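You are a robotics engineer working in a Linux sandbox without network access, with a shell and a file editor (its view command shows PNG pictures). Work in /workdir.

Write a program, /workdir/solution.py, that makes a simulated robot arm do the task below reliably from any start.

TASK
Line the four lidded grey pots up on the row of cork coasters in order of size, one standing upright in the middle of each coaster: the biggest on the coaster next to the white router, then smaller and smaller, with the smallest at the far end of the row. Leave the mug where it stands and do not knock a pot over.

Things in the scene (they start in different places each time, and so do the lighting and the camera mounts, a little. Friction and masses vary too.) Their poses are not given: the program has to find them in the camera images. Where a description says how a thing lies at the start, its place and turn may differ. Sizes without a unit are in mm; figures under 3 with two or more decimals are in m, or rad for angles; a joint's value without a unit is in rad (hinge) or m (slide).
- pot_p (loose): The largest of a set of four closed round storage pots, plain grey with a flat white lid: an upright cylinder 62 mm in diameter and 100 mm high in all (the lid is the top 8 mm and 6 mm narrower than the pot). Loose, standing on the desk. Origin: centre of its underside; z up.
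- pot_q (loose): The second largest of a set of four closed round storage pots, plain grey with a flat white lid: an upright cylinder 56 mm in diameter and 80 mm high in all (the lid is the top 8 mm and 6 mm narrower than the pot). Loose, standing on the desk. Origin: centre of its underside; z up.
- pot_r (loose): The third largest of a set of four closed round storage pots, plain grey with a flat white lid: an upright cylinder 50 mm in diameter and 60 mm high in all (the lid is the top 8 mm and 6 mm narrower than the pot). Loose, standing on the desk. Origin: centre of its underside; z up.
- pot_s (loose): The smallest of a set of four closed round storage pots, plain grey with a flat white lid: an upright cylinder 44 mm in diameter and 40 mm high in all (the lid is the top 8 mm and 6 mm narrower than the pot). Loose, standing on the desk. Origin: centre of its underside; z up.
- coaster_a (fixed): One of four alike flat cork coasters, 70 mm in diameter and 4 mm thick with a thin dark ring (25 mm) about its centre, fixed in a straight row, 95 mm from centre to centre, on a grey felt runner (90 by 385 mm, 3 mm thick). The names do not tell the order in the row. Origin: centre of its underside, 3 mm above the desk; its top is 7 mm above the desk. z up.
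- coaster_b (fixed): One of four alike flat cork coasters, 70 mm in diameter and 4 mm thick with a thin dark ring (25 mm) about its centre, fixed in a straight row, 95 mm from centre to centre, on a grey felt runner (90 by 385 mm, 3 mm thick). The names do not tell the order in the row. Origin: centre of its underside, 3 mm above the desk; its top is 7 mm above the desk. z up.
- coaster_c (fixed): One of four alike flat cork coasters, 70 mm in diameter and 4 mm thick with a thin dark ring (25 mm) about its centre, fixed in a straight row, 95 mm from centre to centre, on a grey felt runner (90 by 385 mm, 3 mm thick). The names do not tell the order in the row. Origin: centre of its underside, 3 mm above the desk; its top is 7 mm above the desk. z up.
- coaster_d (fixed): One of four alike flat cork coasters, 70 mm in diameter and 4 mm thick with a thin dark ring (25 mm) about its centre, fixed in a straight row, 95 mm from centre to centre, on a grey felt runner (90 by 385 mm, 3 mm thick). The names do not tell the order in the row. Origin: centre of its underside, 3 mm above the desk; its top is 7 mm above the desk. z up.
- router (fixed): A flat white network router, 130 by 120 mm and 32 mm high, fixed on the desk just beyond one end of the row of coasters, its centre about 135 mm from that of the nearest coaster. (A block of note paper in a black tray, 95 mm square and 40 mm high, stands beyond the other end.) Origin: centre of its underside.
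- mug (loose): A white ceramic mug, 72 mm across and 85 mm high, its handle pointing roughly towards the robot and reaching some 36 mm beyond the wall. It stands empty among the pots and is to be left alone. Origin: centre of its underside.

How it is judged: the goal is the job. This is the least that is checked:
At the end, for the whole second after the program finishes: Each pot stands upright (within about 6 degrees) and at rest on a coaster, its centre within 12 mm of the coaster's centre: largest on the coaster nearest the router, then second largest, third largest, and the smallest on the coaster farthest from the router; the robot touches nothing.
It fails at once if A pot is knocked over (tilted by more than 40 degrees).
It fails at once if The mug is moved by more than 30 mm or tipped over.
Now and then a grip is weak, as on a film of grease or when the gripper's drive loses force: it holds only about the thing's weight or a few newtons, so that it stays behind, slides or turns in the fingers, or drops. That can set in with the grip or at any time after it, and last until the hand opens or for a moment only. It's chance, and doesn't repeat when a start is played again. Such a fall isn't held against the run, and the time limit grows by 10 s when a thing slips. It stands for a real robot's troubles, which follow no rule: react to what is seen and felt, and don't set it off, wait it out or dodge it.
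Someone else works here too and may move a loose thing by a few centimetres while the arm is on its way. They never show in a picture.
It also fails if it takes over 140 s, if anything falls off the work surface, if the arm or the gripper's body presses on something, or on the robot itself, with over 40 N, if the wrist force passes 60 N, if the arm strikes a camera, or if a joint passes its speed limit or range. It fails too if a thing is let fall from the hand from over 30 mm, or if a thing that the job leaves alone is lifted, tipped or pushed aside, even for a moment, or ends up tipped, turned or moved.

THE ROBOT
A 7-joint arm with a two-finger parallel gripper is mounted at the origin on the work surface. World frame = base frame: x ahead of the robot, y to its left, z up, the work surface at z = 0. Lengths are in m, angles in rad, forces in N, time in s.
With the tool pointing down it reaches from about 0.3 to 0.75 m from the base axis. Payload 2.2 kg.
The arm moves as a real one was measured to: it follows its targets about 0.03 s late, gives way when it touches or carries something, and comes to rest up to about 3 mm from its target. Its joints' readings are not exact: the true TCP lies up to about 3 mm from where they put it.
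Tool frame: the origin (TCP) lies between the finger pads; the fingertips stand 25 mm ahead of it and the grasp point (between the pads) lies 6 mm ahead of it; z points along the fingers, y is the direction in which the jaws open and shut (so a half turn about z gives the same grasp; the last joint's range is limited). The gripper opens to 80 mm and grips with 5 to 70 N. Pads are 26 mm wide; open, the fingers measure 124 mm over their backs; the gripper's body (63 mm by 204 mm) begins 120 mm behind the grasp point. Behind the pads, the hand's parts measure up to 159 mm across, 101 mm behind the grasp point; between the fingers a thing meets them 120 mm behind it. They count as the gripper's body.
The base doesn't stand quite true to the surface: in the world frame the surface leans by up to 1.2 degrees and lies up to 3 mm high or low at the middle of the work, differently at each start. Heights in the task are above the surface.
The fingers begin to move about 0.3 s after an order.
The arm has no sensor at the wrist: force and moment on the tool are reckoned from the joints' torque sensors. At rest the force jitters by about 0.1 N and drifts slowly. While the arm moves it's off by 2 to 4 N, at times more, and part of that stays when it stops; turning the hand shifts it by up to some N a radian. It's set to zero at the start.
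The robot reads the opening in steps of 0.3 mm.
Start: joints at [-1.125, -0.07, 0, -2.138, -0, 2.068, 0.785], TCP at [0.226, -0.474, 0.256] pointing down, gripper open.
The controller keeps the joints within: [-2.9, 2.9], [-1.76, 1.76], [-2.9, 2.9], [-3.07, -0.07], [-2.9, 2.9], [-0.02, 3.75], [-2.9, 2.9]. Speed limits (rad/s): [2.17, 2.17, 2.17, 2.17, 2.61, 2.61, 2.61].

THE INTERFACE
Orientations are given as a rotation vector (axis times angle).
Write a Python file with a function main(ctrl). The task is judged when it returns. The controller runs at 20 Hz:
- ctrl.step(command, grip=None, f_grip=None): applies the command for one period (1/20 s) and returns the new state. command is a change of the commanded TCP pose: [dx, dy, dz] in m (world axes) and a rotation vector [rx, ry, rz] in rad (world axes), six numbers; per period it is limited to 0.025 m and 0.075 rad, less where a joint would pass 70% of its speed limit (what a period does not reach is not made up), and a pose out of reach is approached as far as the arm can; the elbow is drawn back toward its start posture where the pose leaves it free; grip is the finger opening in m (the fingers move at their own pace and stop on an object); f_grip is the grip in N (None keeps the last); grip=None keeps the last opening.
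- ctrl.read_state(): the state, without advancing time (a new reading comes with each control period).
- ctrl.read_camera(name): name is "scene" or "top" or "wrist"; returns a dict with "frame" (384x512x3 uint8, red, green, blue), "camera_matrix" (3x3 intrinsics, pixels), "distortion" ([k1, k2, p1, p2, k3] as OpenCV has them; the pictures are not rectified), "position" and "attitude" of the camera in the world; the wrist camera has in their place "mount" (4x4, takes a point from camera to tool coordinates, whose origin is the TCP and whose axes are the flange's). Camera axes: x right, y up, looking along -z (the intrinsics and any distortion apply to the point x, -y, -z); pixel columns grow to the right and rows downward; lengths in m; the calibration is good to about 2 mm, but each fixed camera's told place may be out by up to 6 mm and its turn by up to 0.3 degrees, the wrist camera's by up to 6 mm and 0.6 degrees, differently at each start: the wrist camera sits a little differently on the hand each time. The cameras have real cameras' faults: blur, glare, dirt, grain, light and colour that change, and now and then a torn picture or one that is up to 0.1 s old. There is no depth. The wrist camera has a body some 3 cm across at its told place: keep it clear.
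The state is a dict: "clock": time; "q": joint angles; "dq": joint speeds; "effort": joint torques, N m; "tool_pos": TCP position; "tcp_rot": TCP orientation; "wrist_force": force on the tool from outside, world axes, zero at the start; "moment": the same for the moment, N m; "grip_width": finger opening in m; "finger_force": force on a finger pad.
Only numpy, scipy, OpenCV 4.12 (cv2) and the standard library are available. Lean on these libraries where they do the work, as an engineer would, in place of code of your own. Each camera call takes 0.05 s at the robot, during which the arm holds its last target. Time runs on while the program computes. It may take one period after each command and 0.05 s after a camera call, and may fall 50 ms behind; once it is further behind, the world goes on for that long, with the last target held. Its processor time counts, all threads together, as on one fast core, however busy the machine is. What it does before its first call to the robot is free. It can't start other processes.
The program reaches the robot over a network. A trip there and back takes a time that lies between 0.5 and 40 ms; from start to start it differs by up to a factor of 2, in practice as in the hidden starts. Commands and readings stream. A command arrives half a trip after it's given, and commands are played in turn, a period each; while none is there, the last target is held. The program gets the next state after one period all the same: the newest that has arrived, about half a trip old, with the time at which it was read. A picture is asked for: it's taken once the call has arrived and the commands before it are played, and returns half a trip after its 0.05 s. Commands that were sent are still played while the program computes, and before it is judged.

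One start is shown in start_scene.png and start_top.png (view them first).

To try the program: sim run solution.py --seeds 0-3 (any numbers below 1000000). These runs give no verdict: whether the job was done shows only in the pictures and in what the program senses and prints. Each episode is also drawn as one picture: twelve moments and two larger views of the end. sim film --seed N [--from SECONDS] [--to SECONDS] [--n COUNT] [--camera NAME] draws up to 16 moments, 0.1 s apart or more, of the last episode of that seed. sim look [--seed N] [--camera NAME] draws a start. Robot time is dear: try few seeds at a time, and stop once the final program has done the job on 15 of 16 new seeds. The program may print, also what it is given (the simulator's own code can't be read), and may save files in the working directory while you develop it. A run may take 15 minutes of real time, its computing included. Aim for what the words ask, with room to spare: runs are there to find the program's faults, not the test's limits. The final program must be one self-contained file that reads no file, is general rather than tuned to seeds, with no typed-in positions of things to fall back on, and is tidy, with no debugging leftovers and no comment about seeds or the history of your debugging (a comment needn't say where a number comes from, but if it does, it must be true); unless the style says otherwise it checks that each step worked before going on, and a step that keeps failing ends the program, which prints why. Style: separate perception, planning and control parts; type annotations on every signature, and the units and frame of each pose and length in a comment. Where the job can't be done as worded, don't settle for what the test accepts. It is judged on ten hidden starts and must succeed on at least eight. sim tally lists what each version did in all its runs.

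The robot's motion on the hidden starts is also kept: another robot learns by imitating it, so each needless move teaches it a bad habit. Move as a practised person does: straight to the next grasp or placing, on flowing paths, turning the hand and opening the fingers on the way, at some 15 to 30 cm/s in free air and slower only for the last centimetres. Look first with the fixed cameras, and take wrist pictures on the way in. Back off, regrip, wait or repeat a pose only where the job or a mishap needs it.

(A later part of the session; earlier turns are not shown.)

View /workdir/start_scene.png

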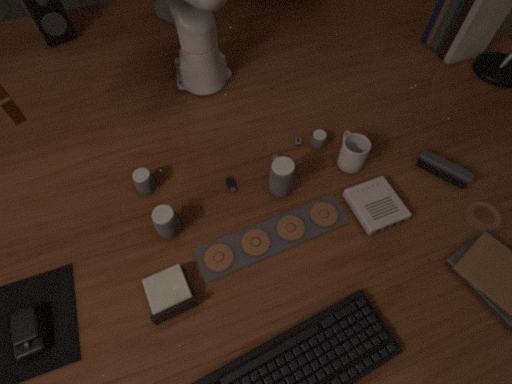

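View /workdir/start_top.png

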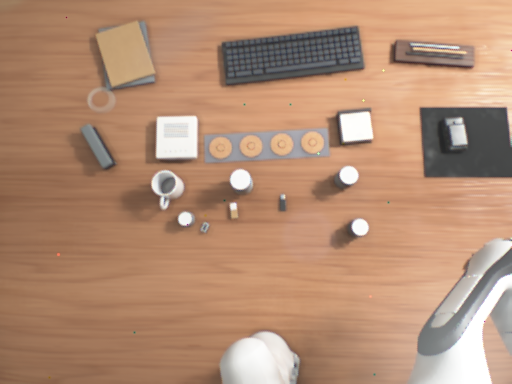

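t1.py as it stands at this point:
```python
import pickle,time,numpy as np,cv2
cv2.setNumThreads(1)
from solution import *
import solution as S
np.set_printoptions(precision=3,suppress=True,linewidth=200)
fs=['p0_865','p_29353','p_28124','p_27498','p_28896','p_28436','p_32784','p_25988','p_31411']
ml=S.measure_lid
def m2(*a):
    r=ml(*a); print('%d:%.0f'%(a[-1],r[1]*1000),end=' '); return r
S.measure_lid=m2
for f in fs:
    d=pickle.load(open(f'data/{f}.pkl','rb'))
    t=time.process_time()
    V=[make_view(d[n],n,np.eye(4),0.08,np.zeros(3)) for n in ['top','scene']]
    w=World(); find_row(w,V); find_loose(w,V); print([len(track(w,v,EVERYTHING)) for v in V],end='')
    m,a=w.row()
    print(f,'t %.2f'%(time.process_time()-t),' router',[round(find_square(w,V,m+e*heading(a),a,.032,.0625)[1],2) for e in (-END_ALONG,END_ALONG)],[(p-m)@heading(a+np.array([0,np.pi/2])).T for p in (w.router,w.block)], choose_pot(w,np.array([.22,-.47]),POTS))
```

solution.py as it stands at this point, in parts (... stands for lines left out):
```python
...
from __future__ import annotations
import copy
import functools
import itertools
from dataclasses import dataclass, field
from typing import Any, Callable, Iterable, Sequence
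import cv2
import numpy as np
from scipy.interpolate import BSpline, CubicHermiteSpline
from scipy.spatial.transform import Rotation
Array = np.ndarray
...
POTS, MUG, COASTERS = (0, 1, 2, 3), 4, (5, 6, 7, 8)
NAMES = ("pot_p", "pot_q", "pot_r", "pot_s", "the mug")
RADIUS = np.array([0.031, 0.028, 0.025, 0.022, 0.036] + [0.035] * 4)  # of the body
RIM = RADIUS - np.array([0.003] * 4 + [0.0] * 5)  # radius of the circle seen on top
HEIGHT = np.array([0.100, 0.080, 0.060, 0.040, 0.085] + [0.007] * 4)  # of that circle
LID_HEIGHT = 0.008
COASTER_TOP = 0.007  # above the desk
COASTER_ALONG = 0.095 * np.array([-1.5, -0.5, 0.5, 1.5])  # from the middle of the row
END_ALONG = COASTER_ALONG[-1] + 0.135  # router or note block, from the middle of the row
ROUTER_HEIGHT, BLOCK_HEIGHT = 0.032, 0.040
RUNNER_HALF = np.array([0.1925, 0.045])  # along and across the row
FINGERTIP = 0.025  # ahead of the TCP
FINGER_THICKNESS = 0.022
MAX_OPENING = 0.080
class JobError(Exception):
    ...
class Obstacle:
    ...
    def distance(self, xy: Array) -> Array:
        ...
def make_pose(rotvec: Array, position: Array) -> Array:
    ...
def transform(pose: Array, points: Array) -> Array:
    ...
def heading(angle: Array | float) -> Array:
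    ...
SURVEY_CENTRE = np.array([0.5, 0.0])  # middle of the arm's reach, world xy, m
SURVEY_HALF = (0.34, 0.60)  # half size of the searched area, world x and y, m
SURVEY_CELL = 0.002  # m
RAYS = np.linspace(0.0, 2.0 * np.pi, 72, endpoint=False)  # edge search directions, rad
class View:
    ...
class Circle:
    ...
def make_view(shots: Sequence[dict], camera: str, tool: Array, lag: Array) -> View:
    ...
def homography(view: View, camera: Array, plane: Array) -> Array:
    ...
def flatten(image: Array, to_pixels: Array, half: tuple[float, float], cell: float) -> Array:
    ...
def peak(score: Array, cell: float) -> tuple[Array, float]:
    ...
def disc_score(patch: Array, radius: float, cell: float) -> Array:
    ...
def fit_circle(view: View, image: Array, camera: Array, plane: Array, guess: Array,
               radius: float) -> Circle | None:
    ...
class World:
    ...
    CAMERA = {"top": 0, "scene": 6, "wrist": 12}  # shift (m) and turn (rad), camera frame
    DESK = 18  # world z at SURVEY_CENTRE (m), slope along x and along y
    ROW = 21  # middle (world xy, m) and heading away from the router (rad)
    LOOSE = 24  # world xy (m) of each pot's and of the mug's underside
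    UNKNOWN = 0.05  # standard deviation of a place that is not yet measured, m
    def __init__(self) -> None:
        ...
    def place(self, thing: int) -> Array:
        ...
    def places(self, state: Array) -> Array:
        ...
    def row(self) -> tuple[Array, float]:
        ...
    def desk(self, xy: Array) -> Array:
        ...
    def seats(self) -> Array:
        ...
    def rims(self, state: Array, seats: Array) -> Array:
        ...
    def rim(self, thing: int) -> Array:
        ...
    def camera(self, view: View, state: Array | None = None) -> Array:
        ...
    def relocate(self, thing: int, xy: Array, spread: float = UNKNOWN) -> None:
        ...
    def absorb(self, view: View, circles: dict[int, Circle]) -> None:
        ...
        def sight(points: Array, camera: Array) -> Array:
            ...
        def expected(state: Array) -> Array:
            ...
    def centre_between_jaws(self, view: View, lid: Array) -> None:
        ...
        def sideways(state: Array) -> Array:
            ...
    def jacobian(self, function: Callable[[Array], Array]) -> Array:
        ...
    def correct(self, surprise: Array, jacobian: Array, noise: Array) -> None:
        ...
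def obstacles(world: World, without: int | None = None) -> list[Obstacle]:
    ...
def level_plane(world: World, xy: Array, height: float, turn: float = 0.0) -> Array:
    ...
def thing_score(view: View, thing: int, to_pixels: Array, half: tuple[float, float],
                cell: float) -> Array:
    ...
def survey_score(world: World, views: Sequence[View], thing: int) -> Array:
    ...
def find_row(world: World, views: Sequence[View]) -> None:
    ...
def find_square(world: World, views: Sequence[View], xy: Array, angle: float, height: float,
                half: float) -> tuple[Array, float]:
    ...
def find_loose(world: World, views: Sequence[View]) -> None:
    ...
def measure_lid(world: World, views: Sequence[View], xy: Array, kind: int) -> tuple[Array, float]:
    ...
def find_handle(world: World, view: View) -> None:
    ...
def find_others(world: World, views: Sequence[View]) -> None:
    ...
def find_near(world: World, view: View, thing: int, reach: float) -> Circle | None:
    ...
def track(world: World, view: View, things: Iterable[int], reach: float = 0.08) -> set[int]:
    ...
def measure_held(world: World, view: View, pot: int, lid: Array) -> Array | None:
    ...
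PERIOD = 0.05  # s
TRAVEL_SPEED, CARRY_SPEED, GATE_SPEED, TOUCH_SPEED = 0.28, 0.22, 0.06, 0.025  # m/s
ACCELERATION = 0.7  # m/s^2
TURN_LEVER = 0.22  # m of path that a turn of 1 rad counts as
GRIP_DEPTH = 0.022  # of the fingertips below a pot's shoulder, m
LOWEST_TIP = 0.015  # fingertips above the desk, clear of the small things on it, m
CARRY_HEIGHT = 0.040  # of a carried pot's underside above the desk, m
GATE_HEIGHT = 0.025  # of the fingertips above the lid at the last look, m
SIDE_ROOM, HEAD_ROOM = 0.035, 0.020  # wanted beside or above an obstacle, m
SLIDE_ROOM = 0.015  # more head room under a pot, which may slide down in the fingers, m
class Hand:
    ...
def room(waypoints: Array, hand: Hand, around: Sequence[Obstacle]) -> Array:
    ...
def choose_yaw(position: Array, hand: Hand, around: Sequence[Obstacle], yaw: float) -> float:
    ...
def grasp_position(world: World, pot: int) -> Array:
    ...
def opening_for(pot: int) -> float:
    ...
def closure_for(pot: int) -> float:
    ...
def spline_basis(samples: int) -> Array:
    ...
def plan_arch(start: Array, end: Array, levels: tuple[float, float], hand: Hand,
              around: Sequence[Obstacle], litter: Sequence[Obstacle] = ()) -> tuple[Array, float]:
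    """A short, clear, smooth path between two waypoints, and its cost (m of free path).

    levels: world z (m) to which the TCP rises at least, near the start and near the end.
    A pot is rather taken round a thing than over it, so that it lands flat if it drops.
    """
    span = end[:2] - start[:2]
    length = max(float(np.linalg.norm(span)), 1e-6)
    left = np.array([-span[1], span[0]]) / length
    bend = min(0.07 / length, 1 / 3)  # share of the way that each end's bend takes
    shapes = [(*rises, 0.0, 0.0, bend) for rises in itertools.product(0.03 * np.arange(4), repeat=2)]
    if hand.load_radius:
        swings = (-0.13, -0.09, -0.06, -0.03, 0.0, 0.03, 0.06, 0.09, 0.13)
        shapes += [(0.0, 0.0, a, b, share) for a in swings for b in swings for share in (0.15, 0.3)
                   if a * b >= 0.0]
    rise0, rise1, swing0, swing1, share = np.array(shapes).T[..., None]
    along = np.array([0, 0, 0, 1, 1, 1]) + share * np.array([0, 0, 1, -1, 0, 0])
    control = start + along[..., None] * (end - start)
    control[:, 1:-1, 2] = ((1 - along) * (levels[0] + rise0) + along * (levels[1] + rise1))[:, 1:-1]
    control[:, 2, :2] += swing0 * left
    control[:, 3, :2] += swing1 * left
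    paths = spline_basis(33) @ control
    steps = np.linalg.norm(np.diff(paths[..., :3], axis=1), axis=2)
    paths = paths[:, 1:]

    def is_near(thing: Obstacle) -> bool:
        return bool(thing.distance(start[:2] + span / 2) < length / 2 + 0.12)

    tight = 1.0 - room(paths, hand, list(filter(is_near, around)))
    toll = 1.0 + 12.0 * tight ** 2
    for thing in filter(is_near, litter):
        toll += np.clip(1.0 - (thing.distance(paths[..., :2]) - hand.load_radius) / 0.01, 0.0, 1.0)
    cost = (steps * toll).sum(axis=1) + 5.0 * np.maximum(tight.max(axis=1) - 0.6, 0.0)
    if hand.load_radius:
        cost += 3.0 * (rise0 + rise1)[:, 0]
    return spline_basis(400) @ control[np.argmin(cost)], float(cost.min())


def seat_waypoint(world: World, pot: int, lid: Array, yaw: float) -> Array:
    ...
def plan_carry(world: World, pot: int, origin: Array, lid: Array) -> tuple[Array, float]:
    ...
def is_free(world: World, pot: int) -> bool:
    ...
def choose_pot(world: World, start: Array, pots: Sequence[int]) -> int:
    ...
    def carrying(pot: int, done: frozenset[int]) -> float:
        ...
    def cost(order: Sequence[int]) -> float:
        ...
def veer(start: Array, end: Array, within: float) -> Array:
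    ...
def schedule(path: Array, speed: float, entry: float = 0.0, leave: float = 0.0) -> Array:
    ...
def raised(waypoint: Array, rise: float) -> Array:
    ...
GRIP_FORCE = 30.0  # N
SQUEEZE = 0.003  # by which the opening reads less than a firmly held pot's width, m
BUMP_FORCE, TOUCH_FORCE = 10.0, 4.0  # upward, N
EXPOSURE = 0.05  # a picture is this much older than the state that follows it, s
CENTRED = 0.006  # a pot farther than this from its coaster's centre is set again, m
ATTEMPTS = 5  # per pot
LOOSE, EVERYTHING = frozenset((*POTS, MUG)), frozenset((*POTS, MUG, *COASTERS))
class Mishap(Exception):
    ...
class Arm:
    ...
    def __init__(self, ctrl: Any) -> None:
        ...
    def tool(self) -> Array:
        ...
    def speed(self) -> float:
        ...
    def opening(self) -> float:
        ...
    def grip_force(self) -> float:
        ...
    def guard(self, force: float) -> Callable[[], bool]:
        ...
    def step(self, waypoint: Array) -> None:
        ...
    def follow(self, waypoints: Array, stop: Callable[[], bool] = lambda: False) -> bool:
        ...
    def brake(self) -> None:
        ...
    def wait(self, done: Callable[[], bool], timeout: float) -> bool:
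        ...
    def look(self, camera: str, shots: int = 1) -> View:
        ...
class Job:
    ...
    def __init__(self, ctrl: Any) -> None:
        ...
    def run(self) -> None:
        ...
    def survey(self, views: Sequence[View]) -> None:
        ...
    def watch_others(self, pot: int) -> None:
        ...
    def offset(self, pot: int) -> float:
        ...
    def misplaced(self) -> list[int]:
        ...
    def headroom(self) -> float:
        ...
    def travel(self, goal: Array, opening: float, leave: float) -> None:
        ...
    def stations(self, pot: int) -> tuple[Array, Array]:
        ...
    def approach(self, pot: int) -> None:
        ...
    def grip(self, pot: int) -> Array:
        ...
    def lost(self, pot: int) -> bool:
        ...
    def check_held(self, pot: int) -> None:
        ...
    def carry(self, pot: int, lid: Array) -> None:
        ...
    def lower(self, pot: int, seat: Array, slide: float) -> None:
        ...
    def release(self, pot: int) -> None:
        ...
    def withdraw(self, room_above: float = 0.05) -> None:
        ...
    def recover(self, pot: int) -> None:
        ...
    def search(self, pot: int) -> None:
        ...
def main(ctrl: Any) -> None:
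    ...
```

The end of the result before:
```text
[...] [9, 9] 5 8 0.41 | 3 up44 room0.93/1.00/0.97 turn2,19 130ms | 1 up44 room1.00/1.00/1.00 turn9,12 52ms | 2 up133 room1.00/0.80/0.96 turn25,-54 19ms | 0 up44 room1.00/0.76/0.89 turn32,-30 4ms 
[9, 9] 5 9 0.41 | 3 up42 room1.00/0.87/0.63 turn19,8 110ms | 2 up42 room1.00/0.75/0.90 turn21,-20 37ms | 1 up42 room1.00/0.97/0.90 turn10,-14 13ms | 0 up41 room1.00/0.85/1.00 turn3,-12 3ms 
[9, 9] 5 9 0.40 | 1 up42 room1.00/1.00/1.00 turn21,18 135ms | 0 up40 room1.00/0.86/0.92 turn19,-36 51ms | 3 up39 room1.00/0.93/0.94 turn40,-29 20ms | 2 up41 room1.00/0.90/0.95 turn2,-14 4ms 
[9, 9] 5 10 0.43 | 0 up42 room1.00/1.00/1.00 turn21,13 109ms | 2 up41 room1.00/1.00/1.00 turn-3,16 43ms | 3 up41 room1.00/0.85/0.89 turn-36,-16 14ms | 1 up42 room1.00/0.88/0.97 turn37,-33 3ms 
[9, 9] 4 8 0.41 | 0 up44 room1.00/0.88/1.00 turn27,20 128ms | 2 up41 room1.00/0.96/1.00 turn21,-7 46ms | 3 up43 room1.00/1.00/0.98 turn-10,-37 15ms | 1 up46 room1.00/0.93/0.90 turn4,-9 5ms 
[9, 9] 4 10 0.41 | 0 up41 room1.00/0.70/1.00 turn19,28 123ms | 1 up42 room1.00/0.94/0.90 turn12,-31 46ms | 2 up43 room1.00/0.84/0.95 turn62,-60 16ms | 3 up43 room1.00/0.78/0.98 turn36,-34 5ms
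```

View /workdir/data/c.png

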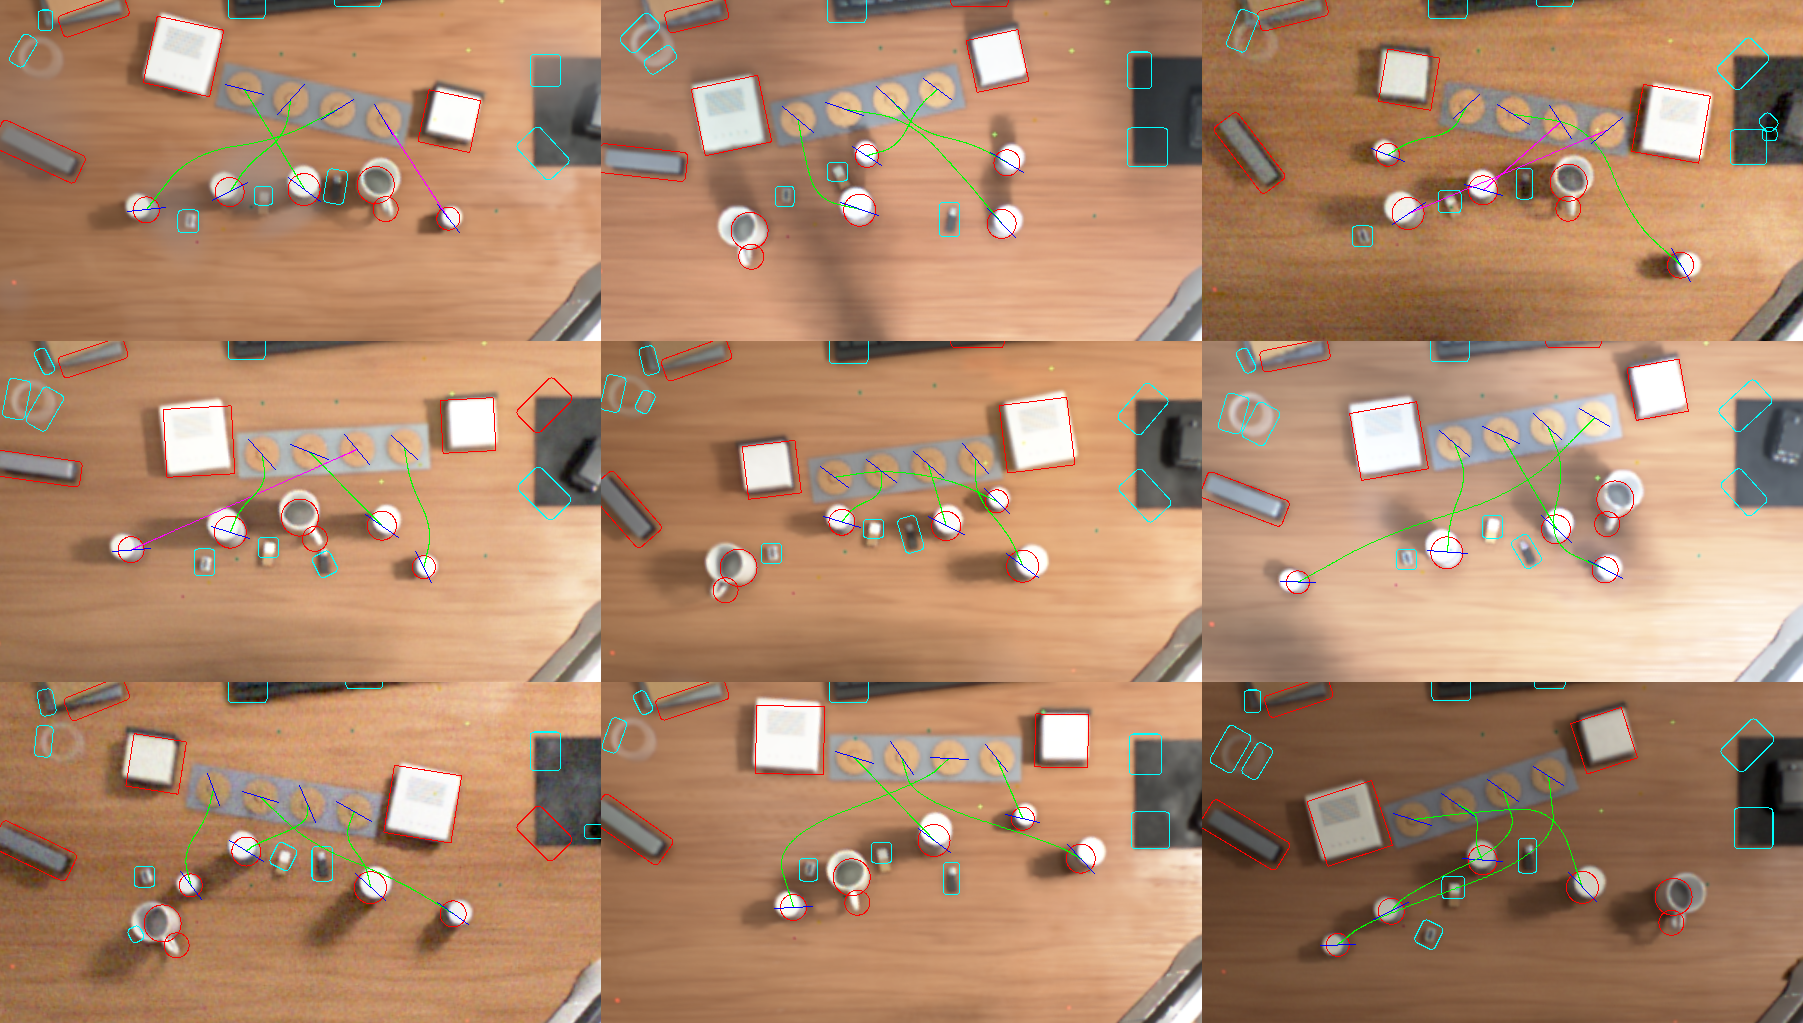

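```bash
cd /workdir; cat > t4.py <<'E'
import pickle,numpy as np,solution as S
from solution import *
np.set_printoptions(precision=2,suppress=True,linewidth=200)
src=open('solution.py').read().replace("    return spline_basis(400) @","    global DBG; DBG=(shapes,cost,tight,steps)\n    return spline_basis(400) @")
import types,sys; M=types.ModuleType('M'); sys.modules['M']=M; exec(src,M.__dict__)
for f,p,y in [('p0_865',3,-.9),('p_28124',0,0.),('p_27498',2,0.3)]:
    d=pickle.load(open(f'data/{f}.pkl','rb'))
    V=[M.make_view(d[n],n,np.eye(4),np.zeros(3)) for n in ['top','scene']]
    w=M.World(); M.find_row(w,V); M.find_loose(w,V); [M.track(w,v,EVERYTHING) for v in V]; M.find_handle(w,V[0]); M.find_others(w,V)
    pos=M.grasp_position(w,p); M.plan_carry(w,p,np.r_[pos,y],np.array([0,0,pos[2]-w.rim(p)[2]]))
    sh,c,t,st=M.DBG
    low=[i for i in np.argsort(c) if sh[i][0]==sh[i][1]==0][:3]
    for i in list(np.argsort(c)[:2])+low: print(f,np.array(sh[i]),'%.2f len %.2f'%(c[i],st[i].sum()),t[i][::2])
E
python3 t4.py
```

```text
p0_865 [0.   0.06 0.   0.   0.3 ] 0.51 len 0.31 [0.   0.   0.   0.   0.   0.   0.   0.09 0.22 0.18 0.04 0.   0.   0.   0.   0.  ]
p0_865 [0.03 0.03 0.   0.   0.3 ] 0.52 len 0.30 [0.   0.   0.   0.   0.   0.   0.   0.09 0.22 0.2  0.18 0.17 0.   0.   0.   0.  ]
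p0_865 [0.   0.   0.   0.   0.15] 0.64 len 0.26 [0.   0.   0.   0.   0.   0.   0.   0.09 0.43 0.61 0.24 0.15 0.12 0.   0.   0.  ]
p0_865 [0.   0.   0.03 0.   0.15] 0.69 len 0.26 [0.   0.   0.   0.   0.   0.07 0.4  0.57 0.55 0.45 0.19 0.15 0.12 0.   0.   0.  ]
p0_865 [0.  0.  0.  0.  0.3] 0.71 len 0.25 [0.   0.   0.   0.   0.   0.   0.   0.23 0.29 0.61 0.59 0.31 0.17 0.12 0.   0.  ]
p_28124 [0.   0.   0.13 0.06 0.3 ] 0.52 len 0.50 [0.   0.   0.   0.07 0.05 0.   0.   0.   0.   0.   0.   0.   0.   0.   0.   0.24]
p_28124 [0.   0.   0.13 0.09 0.3 ] 0.53 len 0.51 [0.   0.   0.   0.07 0.05 0.   0.   0.   0.   0.   0.   0.   0.   0.   0.   0.23]
p_28124 [0.   0.   0.13 0.06 0.3 ] 0.52 len 0.50 [0.   0.   0.   0.07 0.05 0.   0.   0.   0.   0.   0.   0.   0.   0.   0.   0.24]
p_28124 [0.   0.   0.13 0.09 0.3 ] 0.53 len 0.51 [0.   0.   0.   0.07 0.05 0.   0.   0.   0.   0.   0.   0.   0.   0.   0.   0.23]
p_28124 [0.   0.   0.09 0.06 0.3 ] 0.53 len 0.48 [0.   0.   0.   0.   0.   0.01 0.04 0.   0.   0.   0.   0.   0.   0.   0.   0.24]
p_27498 [0.09 0.09 0.   0.   0.14] 1.25 len 0.67 [0.   0.   0.   0.   0.   0.   0.19 0.17 0.   0.   0.   0.   0.   0.   0.   0.  ]
p_27498 [0.   0.   0.03 0.   0.3 ] 1.26 len 0.51 [0.   0.   0.   0.   0.   0.33 0.52 0.55 0.31 0.3  0.33 0.   0.   0.   0.   0.  ]
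p_27498 [0.   0.   0.03 0.   0.3 ] 1.26 len 0.51 [0.   0.   0.   0.   0.   0.33 0.52 0.55 0.31 0.3  0.33 0.   0.   0.   0.   0.  ]
p_27498 [0.   0.   0.03 0.   0.15] 1.49 len 0.51 [0.   0.   0.   0.   0.   0.   0.37 0.68 0.13 0.26 0.   0.   0.   0.   0.   0.  ]
p_27498 [0.   0.   0.   0.03 0.15] 2.93 len 0.51 [0.   0.   0.   0.   0.   0.   0.79 0.87 0.19 0.   0.   0.   0.   0.   0.   0.  ]
```

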